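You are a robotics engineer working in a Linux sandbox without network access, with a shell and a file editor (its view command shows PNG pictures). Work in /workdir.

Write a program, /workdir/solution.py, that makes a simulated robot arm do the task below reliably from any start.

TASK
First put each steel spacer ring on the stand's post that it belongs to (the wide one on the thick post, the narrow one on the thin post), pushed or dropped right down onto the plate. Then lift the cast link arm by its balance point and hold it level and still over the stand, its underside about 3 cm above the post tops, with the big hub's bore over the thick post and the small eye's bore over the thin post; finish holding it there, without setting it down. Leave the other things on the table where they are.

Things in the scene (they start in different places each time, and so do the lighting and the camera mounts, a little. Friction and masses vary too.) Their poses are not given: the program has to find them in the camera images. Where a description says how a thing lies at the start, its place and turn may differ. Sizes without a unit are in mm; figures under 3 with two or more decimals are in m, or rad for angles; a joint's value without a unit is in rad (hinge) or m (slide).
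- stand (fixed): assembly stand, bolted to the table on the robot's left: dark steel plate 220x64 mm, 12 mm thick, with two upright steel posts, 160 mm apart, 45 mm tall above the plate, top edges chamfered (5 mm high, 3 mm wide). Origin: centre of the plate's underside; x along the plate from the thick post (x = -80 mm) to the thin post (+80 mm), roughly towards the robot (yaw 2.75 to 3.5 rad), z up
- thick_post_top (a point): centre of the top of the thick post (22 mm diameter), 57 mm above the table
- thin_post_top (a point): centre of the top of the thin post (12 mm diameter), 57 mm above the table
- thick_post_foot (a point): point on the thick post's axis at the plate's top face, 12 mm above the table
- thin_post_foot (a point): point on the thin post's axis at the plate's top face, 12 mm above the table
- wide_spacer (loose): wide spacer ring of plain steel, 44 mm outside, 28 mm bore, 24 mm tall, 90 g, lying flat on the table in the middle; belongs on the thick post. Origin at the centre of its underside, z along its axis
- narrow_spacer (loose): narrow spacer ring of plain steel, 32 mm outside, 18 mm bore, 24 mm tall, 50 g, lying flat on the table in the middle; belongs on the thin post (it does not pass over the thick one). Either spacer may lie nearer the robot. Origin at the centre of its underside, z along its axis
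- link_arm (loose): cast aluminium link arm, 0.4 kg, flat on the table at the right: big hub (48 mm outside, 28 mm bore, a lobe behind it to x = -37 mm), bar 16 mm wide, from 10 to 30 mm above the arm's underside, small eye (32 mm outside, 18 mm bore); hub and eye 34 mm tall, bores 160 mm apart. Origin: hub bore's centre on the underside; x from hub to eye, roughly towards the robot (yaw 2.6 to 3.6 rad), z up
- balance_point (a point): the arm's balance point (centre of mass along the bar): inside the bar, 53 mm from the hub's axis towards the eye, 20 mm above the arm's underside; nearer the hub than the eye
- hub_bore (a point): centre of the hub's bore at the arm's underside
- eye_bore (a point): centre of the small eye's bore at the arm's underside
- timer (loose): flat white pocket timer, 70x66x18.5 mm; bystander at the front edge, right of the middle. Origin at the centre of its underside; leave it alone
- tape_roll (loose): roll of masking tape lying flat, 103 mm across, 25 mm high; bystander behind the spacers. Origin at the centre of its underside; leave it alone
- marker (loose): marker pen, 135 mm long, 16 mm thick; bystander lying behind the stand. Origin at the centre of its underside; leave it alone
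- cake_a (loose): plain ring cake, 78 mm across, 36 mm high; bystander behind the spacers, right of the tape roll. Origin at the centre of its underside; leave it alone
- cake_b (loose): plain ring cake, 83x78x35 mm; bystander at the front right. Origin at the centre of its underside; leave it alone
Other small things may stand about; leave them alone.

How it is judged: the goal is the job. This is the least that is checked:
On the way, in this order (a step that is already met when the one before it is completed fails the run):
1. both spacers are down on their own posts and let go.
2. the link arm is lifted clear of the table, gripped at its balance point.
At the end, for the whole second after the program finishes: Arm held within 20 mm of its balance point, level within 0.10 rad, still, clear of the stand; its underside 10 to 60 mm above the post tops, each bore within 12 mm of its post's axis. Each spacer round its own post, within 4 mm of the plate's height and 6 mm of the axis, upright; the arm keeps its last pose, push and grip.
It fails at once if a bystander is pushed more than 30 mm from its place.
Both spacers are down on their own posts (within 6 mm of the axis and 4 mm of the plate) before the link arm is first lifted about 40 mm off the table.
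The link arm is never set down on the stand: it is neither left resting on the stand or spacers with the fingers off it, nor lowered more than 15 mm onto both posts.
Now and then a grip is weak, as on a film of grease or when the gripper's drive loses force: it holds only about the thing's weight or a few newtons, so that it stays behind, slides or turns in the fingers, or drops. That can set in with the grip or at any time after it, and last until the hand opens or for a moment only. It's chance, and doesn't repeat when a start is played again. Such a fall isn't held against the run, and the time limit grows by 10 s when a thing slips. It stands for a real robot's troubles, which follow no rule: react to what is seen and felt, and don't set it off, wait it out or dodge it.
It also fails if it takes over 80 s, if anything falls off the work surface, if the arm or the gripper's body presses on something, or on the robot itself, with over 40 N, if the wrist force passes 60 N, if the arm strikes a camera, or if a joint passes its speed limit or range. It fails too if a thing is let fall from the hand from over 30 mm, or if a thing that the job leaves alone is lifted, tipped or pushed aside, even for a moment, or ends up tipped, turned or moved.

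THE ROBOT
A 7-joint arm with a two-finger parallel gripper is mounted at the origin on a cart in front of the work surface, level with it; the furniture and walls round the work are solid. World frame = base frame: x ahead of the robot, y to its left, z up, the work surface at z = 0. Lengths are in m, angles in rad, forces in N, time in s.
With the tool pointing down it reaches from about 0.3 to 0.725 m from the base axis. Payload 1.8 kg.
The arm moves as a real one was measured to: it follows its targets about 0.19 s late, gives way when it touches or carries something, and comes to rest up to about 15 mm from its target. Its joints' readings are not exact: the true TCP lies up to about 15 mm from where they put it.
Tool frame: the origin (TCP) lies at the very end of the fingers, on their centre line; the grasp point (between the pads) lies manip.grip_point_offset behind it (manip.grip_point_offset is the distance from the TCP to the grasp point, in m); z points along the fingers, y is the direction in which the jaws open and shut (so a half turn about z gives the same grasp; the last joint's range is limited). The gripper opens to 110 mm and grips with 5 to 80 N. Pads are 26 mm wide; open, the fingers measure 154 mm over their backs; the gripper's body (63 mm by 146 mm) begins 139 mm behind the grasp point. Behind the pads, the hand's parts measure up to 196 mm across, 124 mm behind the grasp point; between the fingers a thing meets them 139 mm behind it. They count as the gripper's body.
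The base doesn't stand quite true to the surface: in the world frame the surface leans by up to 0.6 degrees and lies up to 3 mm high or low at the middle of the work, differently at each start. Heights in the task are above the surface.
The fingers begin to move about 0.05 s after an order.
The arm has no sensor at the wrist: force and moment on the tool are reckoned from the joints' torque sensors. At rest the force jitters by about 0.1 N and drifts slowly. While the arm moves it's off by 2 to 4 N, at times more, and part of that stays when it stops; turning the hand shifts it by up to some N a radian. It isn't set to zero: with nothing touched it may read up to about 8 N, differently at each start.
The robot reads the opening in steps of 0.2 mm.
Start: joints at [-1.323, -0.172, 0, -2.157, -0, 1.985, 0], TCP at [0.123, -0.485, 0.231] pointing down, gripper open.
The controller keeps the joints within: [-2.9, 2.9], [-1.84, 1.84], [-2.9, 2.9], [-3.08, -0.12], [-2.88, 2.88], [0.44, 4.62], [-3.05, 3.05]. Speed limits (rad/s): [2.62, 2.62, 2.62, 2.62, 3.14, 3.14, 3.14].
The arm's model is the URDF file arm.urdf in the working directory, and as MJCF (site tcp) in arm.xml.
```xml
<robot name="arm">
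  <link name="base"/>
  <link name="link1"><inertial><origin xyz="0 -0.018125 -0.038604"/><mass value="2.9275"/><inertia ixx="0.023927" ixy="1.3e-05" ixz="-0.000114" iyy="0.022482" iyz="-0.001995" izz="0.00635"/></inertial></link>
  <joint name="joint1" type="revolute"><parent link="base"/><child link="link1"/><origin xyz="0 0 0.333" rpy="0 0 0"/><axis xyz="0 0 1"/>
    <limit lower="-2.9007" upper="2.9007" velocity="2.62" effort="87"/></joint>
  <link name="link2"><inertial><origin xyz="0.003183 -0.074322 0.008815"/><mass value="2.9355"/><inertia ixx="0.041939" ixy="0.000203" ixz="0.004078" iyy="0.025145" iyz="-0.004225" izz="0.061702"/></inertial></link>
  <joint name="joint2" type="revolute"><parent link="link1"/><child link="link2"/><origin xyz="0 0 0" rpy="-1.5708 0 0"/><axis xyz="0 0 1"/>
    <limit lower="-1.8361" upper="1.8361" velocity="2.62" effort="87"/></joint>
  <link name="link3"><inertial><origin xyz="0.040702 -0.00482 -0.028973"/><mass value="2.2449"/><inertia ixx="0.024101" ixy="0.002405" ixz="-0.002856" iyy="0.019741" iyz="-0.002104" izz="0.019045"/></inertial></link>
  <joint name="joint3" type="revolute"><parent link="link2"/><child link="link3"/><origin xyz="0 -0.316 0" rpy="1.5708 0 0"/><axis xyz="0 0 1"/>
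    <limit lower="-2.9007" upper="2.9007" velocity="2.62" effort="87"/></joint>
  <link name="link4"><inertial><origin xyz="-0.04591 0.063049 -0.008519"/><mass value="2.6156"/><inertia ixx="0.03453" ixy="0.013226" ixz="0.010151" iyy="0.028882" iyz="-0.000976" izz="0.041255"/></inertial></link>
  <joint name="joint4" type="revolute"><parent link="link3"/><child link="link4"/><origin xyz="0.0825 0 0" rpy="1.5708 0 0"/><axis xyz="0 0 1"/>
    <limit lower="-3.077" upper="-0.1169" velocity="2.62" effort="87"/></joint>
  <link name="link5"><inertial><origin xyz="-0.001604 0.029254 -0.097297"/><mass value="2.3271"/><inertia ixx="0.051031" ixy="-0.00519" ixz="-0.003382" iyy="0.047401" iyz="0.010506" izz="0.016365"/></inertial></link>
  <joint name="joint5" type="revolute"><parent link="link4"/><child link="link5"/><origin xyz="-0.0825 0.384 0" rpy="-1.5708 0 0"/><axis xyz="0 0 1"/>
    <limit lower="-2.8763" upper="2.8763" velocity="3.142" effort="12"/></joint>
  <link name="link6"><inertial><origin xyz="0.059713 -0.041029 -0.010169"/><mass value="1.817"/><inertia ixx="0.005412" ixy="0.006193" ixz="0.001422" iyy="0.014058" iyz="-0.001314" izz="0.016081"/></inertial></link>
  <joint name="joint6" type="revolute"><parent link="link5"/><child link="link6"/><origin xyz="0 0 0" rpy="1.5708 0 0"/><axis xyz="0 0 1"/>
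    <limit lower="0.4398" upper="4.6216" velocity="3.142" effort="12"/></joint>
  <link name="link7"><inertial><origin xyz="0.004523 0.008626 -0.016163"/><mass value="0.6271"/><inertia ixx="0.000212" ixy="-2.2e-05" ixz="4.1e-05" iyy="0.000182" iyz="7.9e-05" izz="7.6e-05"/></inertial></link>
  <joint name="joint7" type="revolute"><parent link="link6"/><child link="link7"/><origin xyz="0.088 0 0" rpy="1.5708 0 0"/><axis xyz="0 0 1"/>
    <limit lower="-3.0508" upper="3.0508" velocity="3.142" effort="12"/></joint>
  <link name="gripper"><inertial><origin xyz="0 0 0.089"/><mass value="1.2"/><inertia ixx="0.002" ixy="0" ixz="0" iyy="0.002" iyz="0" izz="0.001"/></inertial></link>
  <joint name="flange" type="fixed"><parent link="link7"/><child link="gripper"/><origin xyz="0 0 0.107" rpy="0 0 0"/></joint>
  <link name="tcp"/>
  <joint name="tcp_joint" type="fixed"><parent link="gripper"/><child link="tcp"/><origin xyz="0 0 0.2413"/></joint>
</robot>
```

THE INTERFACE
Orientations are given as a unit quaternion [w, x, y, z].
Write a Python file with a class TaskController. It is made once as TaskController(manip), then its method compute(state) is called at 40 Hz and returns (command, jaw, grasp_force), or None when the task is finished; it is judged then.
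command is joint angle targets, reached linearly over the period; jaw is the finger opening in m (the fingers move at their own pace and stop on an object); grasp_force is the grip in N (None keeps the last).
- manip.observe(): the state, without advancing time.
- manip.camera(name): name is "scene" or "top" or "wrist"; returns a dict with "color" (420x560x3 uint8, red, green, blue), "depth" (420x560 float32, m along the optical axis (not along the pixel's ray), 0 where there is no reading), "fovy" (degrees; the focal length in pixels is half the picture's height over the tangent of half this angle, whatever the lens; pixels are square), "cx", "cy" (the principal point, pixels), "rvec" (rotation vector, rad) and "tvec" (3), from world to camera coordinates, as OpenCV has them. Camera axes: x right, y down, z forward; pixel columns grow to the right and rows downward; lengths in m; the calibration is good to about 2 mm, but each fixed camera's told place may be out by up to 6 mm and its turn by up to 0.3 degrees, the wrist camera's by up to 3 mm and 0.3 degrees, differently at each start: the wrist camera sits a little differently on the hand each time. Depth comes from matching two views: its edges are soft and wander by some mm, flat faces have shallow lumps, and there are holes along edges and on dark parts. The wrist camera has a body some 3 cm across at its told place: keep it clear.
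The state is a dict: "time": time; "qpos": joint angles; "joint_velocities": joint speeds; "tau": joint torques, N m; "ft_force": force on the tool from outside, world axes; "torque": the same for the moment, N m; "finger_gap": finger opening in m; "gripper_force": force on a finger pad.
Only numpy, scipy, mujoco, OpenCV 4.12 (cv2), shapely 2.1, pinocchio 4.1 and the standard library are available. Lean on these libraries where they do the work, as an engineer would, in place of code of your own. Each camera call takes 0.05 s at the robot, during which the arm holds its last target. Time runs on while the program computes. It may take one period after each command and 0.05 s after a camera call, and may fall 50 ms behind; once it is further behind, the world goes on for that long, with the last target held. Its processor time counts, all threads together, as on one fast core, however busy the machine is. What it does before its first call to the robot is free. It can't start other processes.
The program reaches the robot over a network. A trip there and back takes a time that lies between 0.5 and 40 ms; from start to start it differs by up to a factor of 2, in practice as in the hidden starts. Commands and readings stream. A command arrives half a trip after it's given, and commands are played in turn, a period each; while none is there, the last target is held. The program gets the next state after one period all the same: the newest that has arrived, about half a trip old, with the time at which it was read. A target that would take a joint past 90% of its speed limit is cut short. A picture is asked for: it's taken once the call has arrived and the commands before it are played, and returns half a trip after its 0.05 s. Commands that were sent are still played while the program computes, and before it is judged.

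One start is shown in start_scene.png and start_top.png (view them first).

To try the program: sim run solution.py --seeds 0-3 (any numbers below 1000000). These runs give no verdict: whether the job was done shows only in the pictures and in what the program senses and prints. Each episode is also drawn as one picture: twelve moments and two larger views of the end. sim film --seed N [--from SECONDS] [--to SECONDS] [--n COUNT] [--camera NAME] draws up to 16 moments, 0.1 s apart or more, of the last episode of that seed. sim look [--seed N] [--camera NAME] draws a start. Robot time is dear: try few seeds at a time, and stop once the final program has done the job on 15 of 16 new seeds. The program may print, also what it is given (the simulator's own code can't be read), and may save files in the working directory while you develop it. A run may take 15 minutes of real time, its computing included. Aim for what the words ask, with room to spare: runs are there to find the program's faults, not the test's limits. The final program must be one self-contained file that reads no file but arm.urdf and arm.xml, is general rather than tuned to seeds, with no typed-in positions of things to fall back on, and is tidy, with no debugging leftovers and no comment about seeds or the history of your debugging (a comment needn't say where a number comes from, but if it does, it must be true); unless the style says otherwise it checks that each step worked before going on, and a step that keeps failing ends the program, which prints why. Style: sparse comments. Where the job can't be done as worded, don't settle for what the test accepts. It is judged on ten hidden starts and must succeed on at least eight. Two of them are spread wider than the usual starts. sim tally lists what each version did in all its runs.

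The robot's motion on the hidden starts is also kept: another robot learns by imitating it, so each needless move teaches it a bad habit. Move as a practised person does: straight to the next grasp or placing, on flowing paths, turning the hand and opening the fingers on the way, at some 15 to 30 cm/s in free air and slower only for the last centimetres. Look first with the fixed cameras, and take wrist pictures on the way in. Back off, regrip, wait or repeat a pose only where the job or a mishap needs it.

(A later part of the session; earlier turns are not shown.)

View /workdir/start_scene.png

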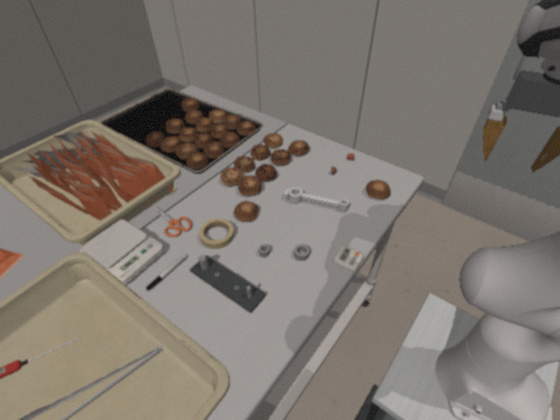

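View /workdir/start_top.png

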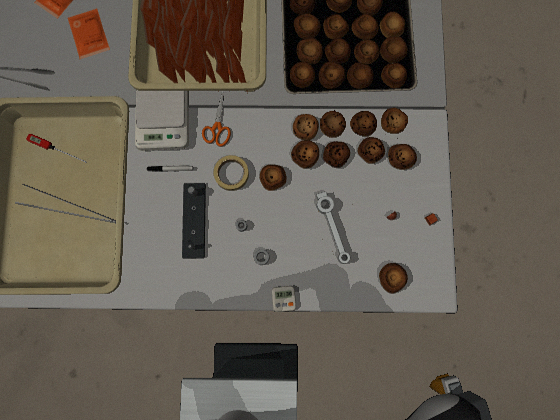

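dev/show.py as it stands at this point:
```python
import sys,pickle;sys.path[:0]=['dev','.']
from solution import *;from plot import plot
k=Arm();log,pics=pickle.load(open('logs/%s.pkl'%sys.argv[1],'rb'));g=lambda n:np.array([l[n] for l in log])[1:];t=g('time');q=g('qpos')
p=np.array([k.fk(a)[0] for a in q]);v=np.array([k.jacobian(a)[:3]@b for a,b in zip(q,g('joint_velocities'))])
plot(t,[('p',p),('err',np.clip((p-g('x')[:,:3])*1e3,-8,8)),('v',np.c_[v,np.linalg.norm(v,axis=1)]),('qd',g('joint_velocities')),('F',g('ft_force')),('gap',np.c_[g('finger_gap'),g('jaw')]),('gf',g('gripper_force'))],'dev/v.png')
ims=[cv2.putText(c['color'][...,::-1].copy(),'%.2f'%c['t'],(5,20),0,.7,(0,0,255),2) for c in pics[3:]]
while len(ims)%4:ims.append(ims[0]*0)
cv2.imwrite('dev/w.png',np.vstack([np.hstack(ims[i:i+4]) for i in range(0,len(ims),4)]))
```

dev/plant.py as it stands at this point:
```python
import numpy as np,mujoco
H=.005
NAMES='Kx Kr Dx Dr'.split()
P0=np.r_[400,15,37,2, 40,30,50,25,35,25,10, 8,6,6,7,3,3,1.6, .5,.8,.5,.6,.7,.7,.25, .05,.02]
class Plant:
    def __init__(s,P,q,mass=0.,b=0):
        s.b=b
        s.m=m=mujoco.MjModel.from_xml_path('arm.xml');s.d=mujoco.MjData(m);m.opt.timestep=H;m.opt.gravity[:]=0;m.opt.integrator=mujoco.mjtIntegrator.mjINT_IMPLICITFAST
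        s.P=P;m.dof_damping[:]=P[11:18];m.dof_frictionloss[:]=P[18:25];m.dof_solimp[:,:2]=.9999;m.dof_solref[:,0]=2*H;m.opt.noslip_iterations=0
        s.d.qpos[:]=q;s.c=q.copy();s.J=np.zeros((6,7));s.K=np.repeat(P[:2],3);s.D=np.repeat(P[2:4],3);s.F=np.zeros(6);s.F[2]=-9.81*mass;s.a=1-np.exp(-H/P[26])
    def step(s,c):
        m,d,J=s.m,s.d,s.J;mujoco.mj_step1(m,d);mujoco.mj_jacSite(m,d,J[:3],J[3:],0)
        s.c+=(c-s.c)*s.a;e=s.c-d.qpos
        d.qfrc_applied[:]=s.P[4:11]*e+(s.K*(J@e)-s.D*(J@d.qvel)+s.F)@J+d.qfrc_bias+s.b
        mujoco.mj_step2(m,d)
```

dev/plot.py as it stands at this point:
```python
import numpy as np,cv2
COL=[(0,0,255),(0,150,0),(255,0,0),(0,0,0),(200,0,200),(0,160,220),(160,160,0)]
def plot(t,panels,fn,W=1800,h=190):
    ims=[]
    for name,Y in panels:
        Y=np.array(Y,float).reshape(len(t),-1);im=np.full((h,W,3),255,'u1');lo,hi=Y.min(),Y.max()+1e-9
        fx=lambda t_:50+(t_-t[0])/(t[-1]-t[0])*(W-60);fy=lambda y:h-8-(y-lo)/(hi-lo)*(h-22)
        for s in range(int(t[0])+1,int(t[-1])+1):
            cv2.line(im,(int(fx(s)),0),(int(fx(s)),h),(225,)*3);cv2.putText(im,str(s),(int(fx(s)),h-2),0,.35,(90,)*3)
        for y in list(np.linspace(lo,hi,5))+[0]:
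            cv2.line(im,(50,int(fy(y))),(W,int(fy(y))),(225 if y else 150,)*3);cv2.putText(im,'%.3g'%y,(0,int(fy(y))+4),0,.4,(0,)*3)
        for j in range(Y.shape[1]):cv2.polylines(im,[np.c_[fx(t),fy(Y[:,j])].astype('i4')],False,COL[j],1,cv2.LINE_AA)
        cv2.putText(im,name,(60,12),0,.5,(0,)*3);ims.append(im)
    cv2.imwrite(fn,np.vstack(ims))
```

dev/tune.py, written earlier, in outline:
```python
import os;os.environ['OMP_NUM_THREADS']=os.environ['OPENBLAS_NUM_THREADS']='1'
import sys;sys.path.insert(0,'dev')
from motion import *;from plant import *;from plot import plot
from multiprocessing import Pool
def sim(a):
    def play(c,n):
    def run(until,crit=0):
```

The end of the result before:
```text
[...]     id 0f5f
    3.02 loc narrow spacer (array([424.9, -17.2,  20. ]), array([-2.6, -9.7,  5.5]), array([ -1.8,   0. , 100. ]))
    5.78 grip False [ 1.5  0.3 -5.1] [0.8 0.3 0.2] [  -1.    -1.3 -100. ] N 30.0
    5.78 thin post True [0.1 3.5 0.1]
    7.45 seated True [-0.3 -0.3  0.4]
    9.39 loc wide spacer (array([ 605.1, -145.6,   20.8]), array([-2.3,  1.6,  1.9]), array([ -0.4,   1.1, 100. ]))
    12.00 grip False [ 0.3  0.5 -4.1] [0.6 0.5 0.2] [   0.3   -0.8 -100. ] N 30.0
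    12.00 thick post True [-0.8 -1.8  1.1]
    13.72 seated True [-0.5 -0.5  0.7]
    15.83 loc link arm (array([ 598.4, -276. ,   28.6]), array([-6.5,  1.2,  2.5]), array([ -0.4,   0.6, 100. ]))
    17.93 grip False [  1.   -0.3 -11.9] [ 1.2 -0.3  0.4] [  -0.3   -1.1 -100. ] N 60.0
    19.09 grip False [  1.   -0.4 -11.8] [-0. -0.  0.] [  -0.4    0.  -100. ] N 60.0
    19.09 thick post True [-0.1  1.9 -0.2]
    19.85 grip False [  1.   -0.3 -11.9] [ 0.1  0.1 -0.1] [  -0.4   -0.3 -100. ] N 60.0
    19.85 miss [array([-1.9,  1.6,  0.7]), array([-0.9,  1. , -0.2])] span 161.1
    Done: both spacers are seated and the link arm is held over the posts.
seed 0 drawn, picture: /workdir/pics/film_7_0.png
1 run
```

```bash
cd /workdir; python dev/show.py 0f5f
```

View /workdir/pics/film_7_0.png

View /workdir/dev/v.png

View /workdir/dev/w.png

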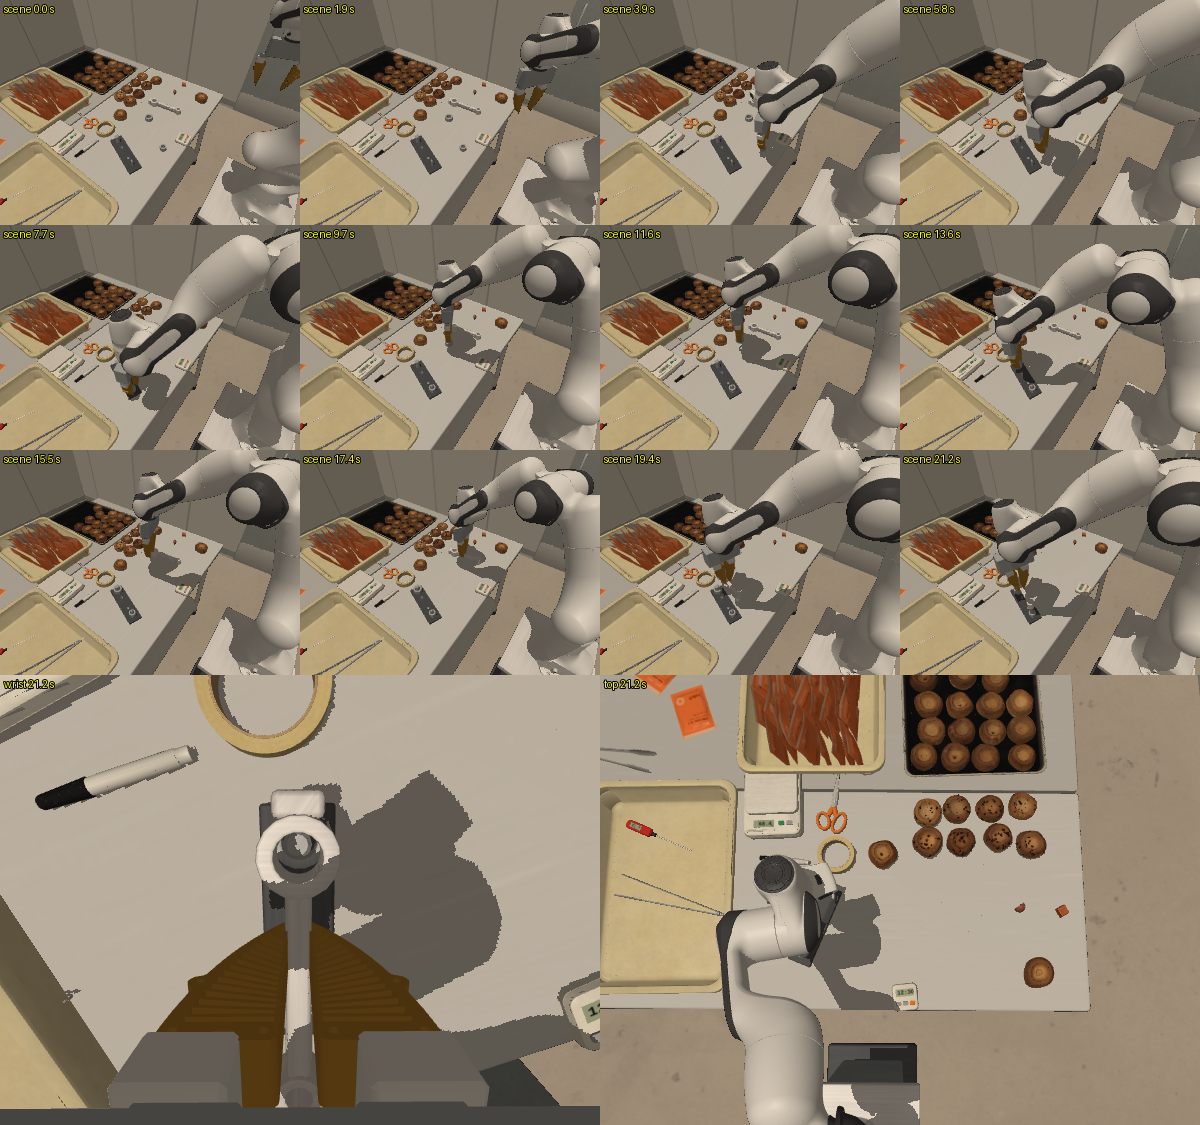

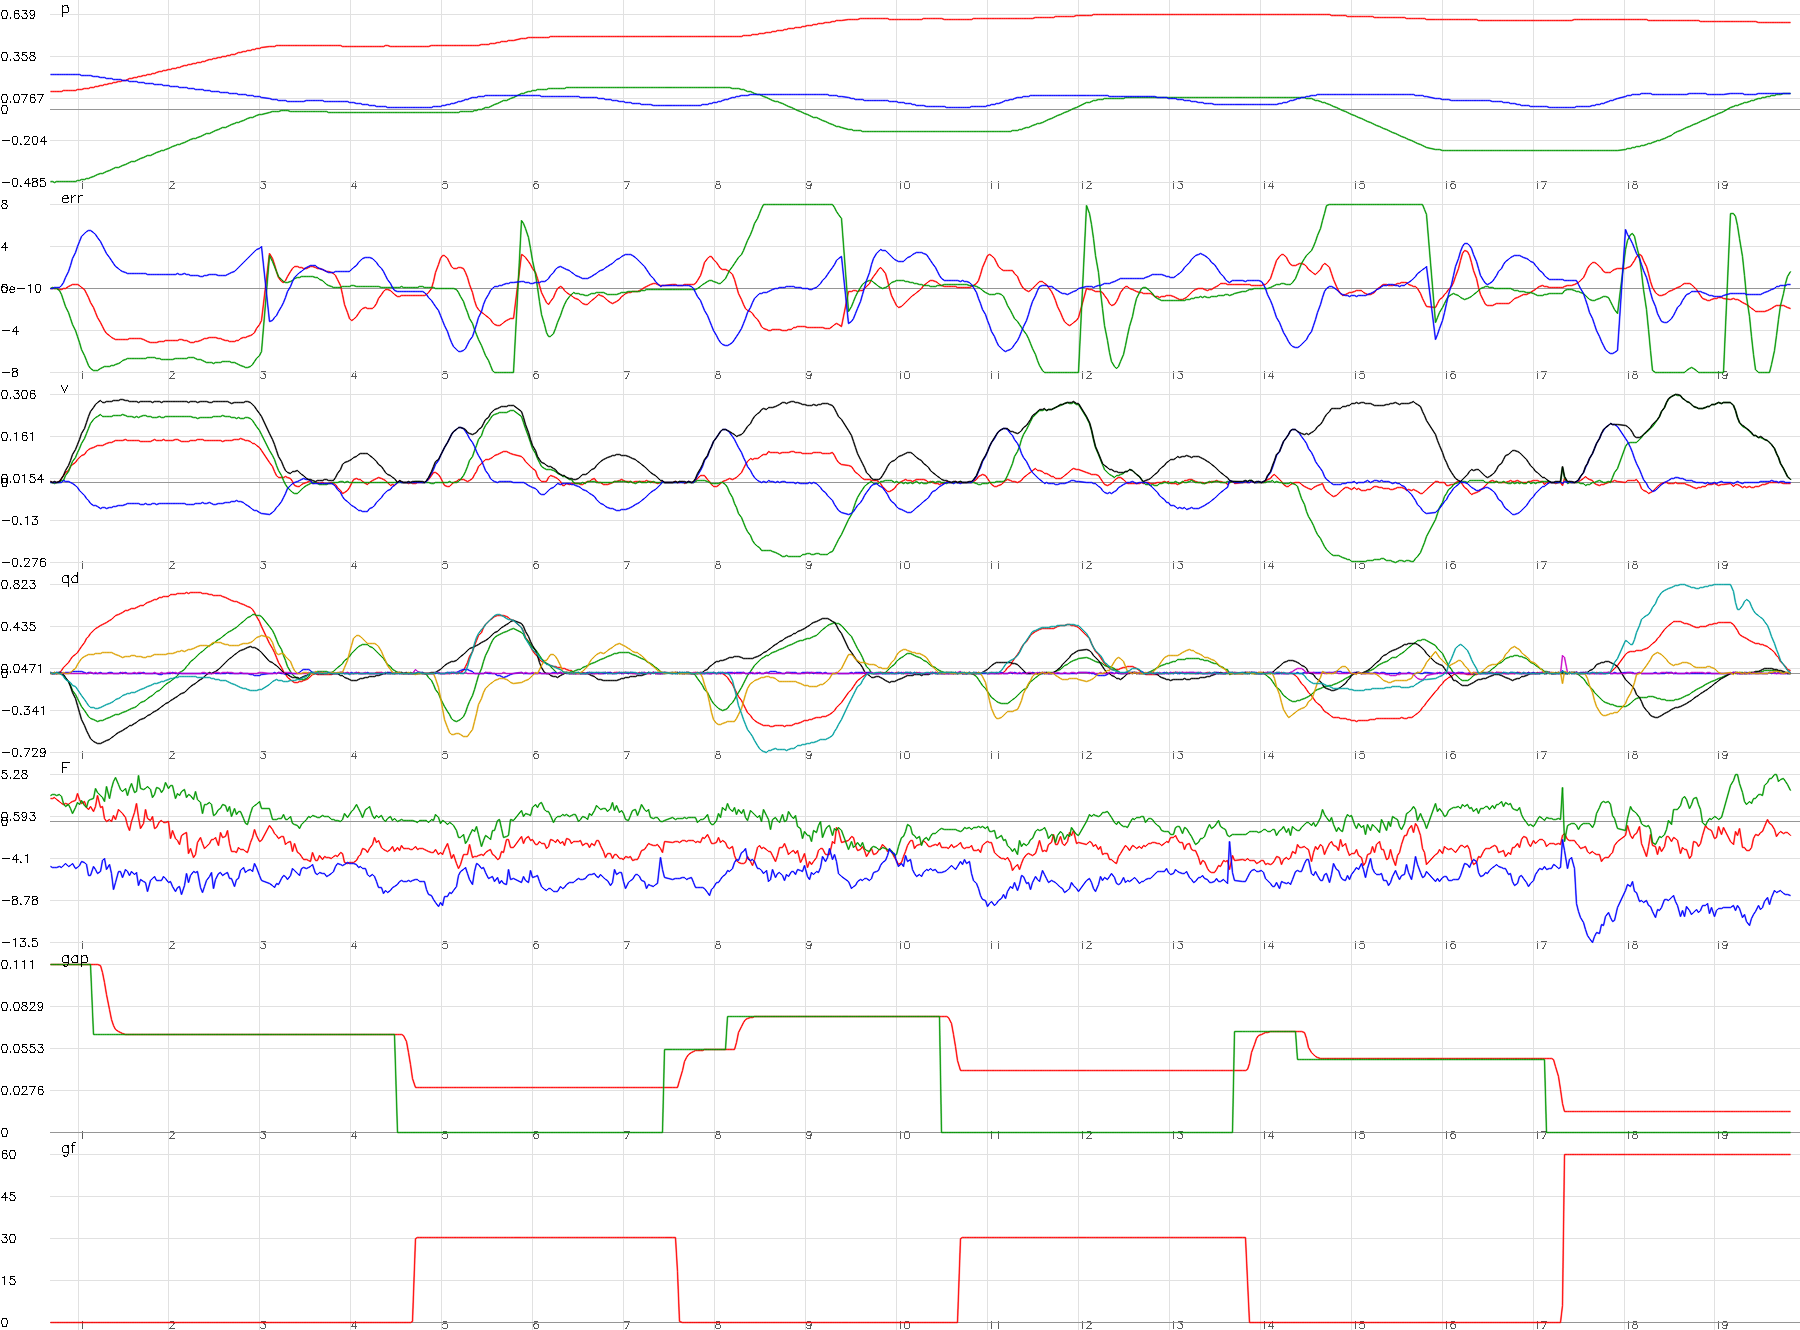

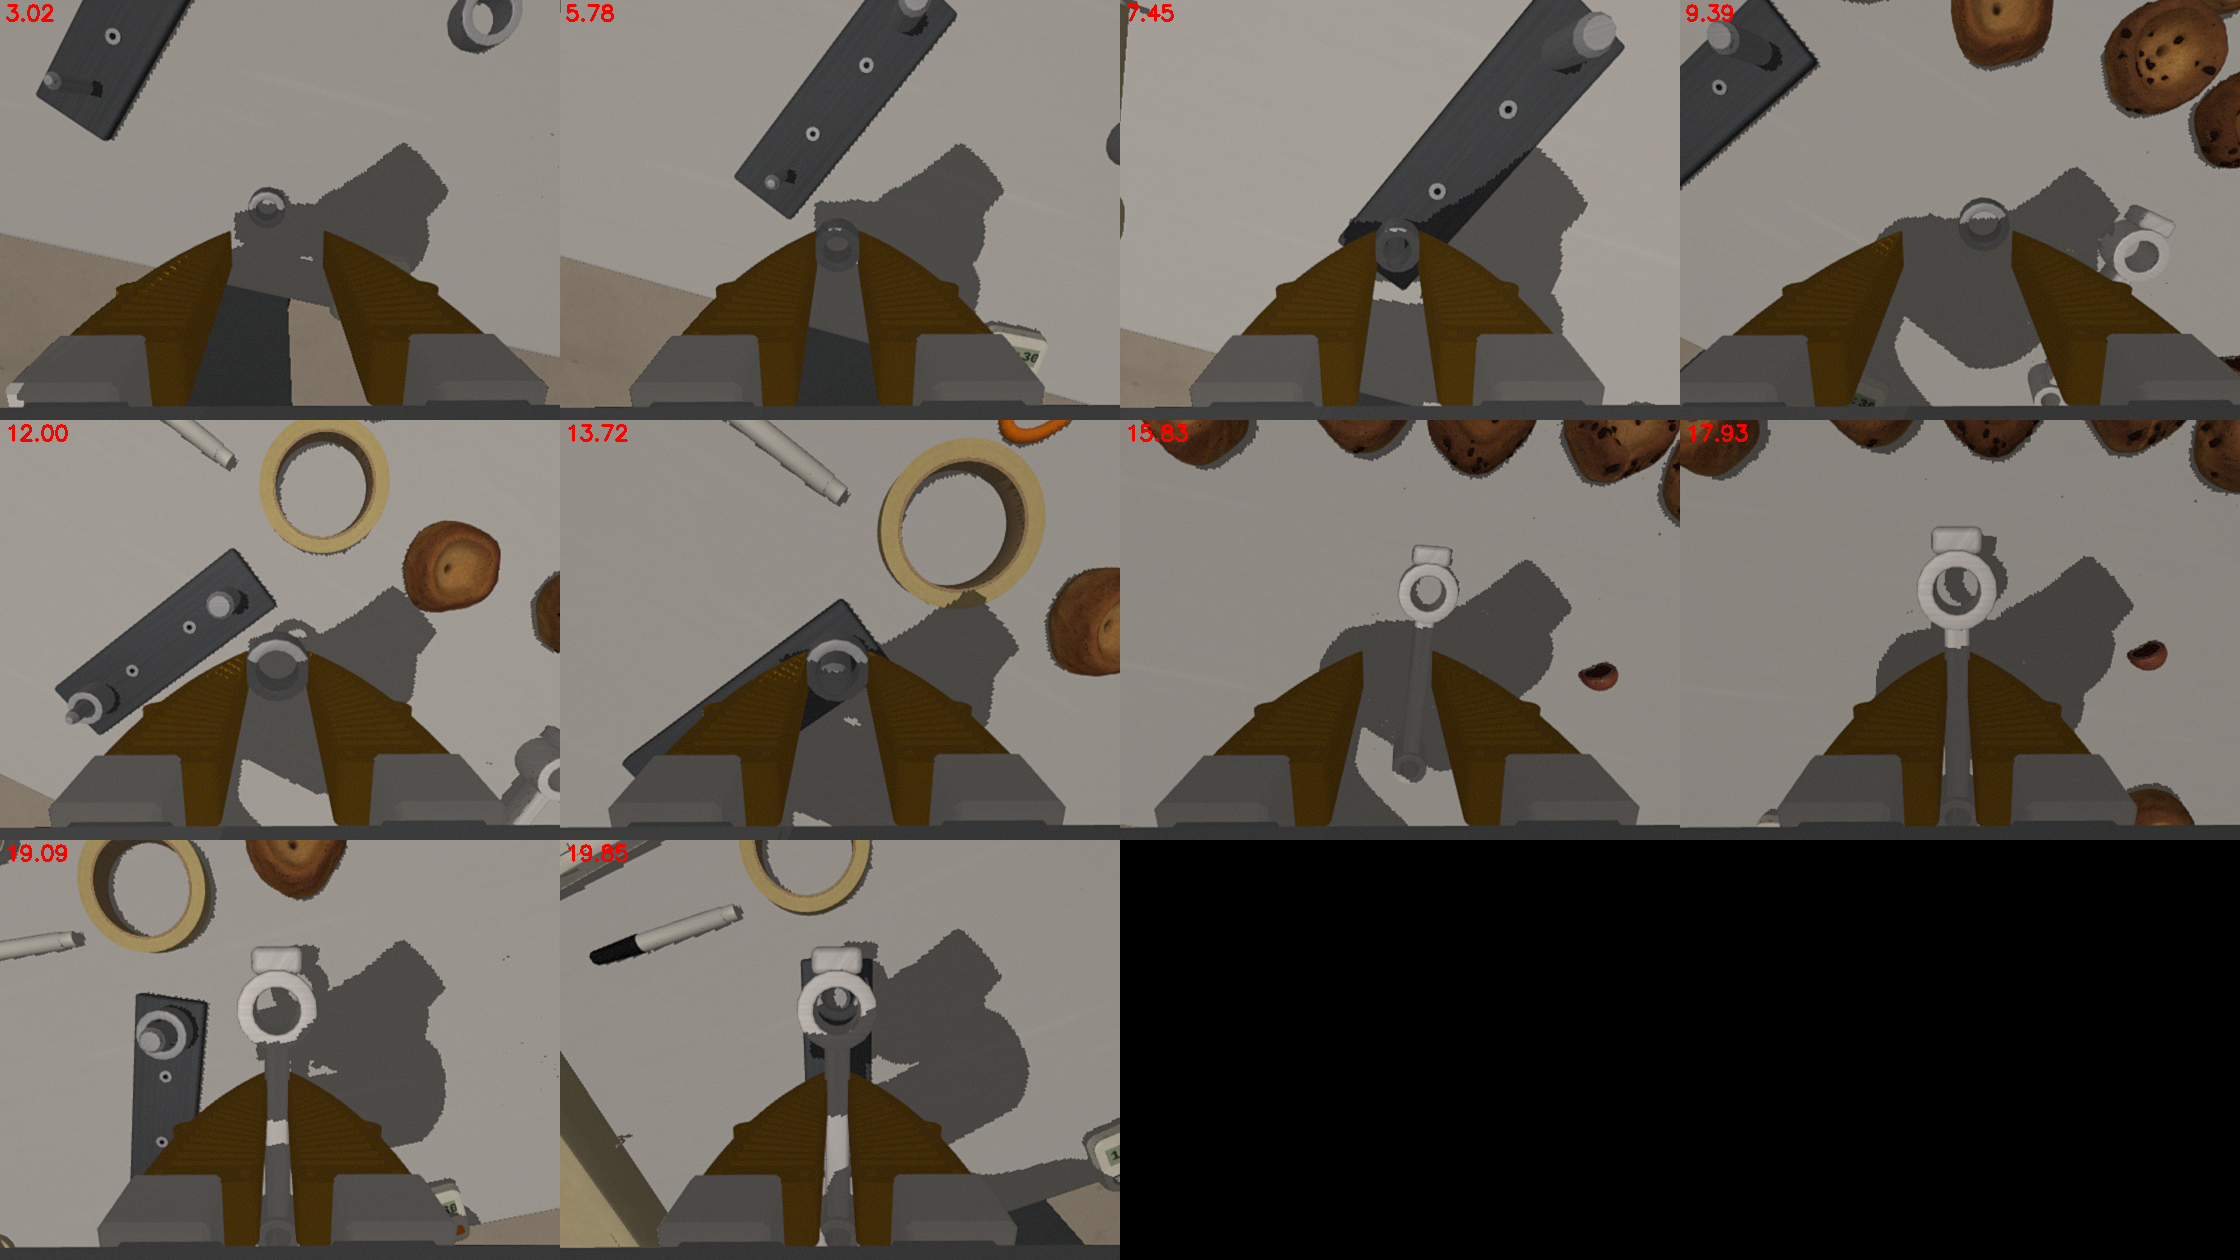

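```bash
cd /workdir; cat > dev/tune2.py <<'E'
import os;os.environ['OMP_NUM_THREADS']=os.environ['OPENBLAS_NUM_THREADS']='1'
import sys;sys.path[:0]=['dev','.']
from solution import *;from plant import Plant,H;from plot import plot
from tune import PL
np.set_printoptions(precision=2,suppress=True,linewidth=160)
def sim(k,catch,lead,fn=None):
    P,delay=PL[k];arm=Arm();q0=np.array([-1.323,-.172,0,-2.157,0,1.985,0]);pl=Plant(P,q0,0,P[27:])
    p,R=arm.fk(q0);path=Path([*p,-1.323,0]);L=[];buf=[q0]*int(round((delay-0)/H));t=[0.];last=[q0];rng=np.random.default_rng(0);E=[];V=[]
    def play(c,n):
        for i in range(n):
            buf.append(last[0]+(c-last[0])*(i+1)/n);pl.step(buf.pop(0));t[0]+=H;V.append(pl.J[:3]@pl.d.qvel)
        last[0]=c
    def run(until):
        while path.now<until:
            path.tick();st=dict(time=t[0],qpos=pl.d.qpos+0,joint_velocities=pl.d.qvel+rng.normal(0,.0025,7))
            c=arm.command(path,st,0);play(c,5)
    for (x,y,yaw,z0,z1) in [(.5,-.1,.3,.04,.008),(.64,.2,.3,.09,.02),(.6,0,1.,.04,.008),(.47,.15,1.2,.09,.02),(.55,-.1,0,.04,.007),(.62,.1,.5,.09,.02)]:
        d=.35 if path.goal[2]<.05 else 0
        if d:path.move(Z,.09,.83)
        T=travel_time(np.hypot(*(path.goal[:2]-[x,y])),.27);e=path.move(XY,[x,y],T,d);path.move(TURN,[yaw,0],T,d)
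        Tz=max(.8,T*(path.goal[2]>.2));path.move(Z,z0,Tz,d+T+.15-Tz)
        run(e-.4)
        if lead:path.now+=lead;run(path.now+1e-4)
        play(last[0],16);path.now+=catch-lead;path.move(XY,path.goal[:2]+rng.normal(0,.002,2),.4);run(e-.15)
        e2=path.move(Z,z1,1.2);o=[]
        for a in(.2,.3,.45):run(e+a);o.append(np.linalg.norm(arm.fk(pl.d.qpos)[0][:2]-path.goal[:2])*1e3)
        E.append(o);run(e2+.3)
    V=np.array(V);A=np.diff(V[::5],axis=0)/DT
    if fn:plot(np.arange(len(V))*H,[('v',np.c_[V,np.linalg.norm(V,axis=1)])],fn,h=300)
    return np.r_[np.max(E[1::2],0),np.sqrt((A**2).sum(1).mean()),np.sqrt((np.diff(A,axis=0)**2).sum(1).mean())]
for c,l in((0,0),(.04,0),(.06,0),(.08,0),(.08,.03),(.05,.025)):print(c,l,np.array([sim(k,c,l) for k in range(4)]).mean(0))
E
python dev/tune2.py; python - <<'E'
import pickle,numpy as np
log,_=pickle.load(open('/workdir/logs/0f5f.pkl','rb'));print(sorted({round(l['finger_gap'],4) for l in log if l['gripper_force']>20}),np.sort(np.diff([l['time'] for l in log]))[-12:])
E
```

```text
0 0 [2.35 2.22 1.54 0.45 0.13]
0.04 0 [2.21 2.07 1.26 0.45 0.14]
0.06 0 [2.11 2.09 1.54 0.45 0.15]
0.08 0 [2.67 2.62 1.9  0.45 0.16]
0.08 0.03 [2.54 2.51 1.77 0.45 0.14]
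0.05 0.025 [2.5  2.41 1.31 0.45 0.14]
[0.0137, 0.029, 0.0405] [0.025  0.025  0.0833 0.0833 0.0916 0.0916 0.0917 0.0917 0.0917 0.0917
 0.0917 0.6917]
```

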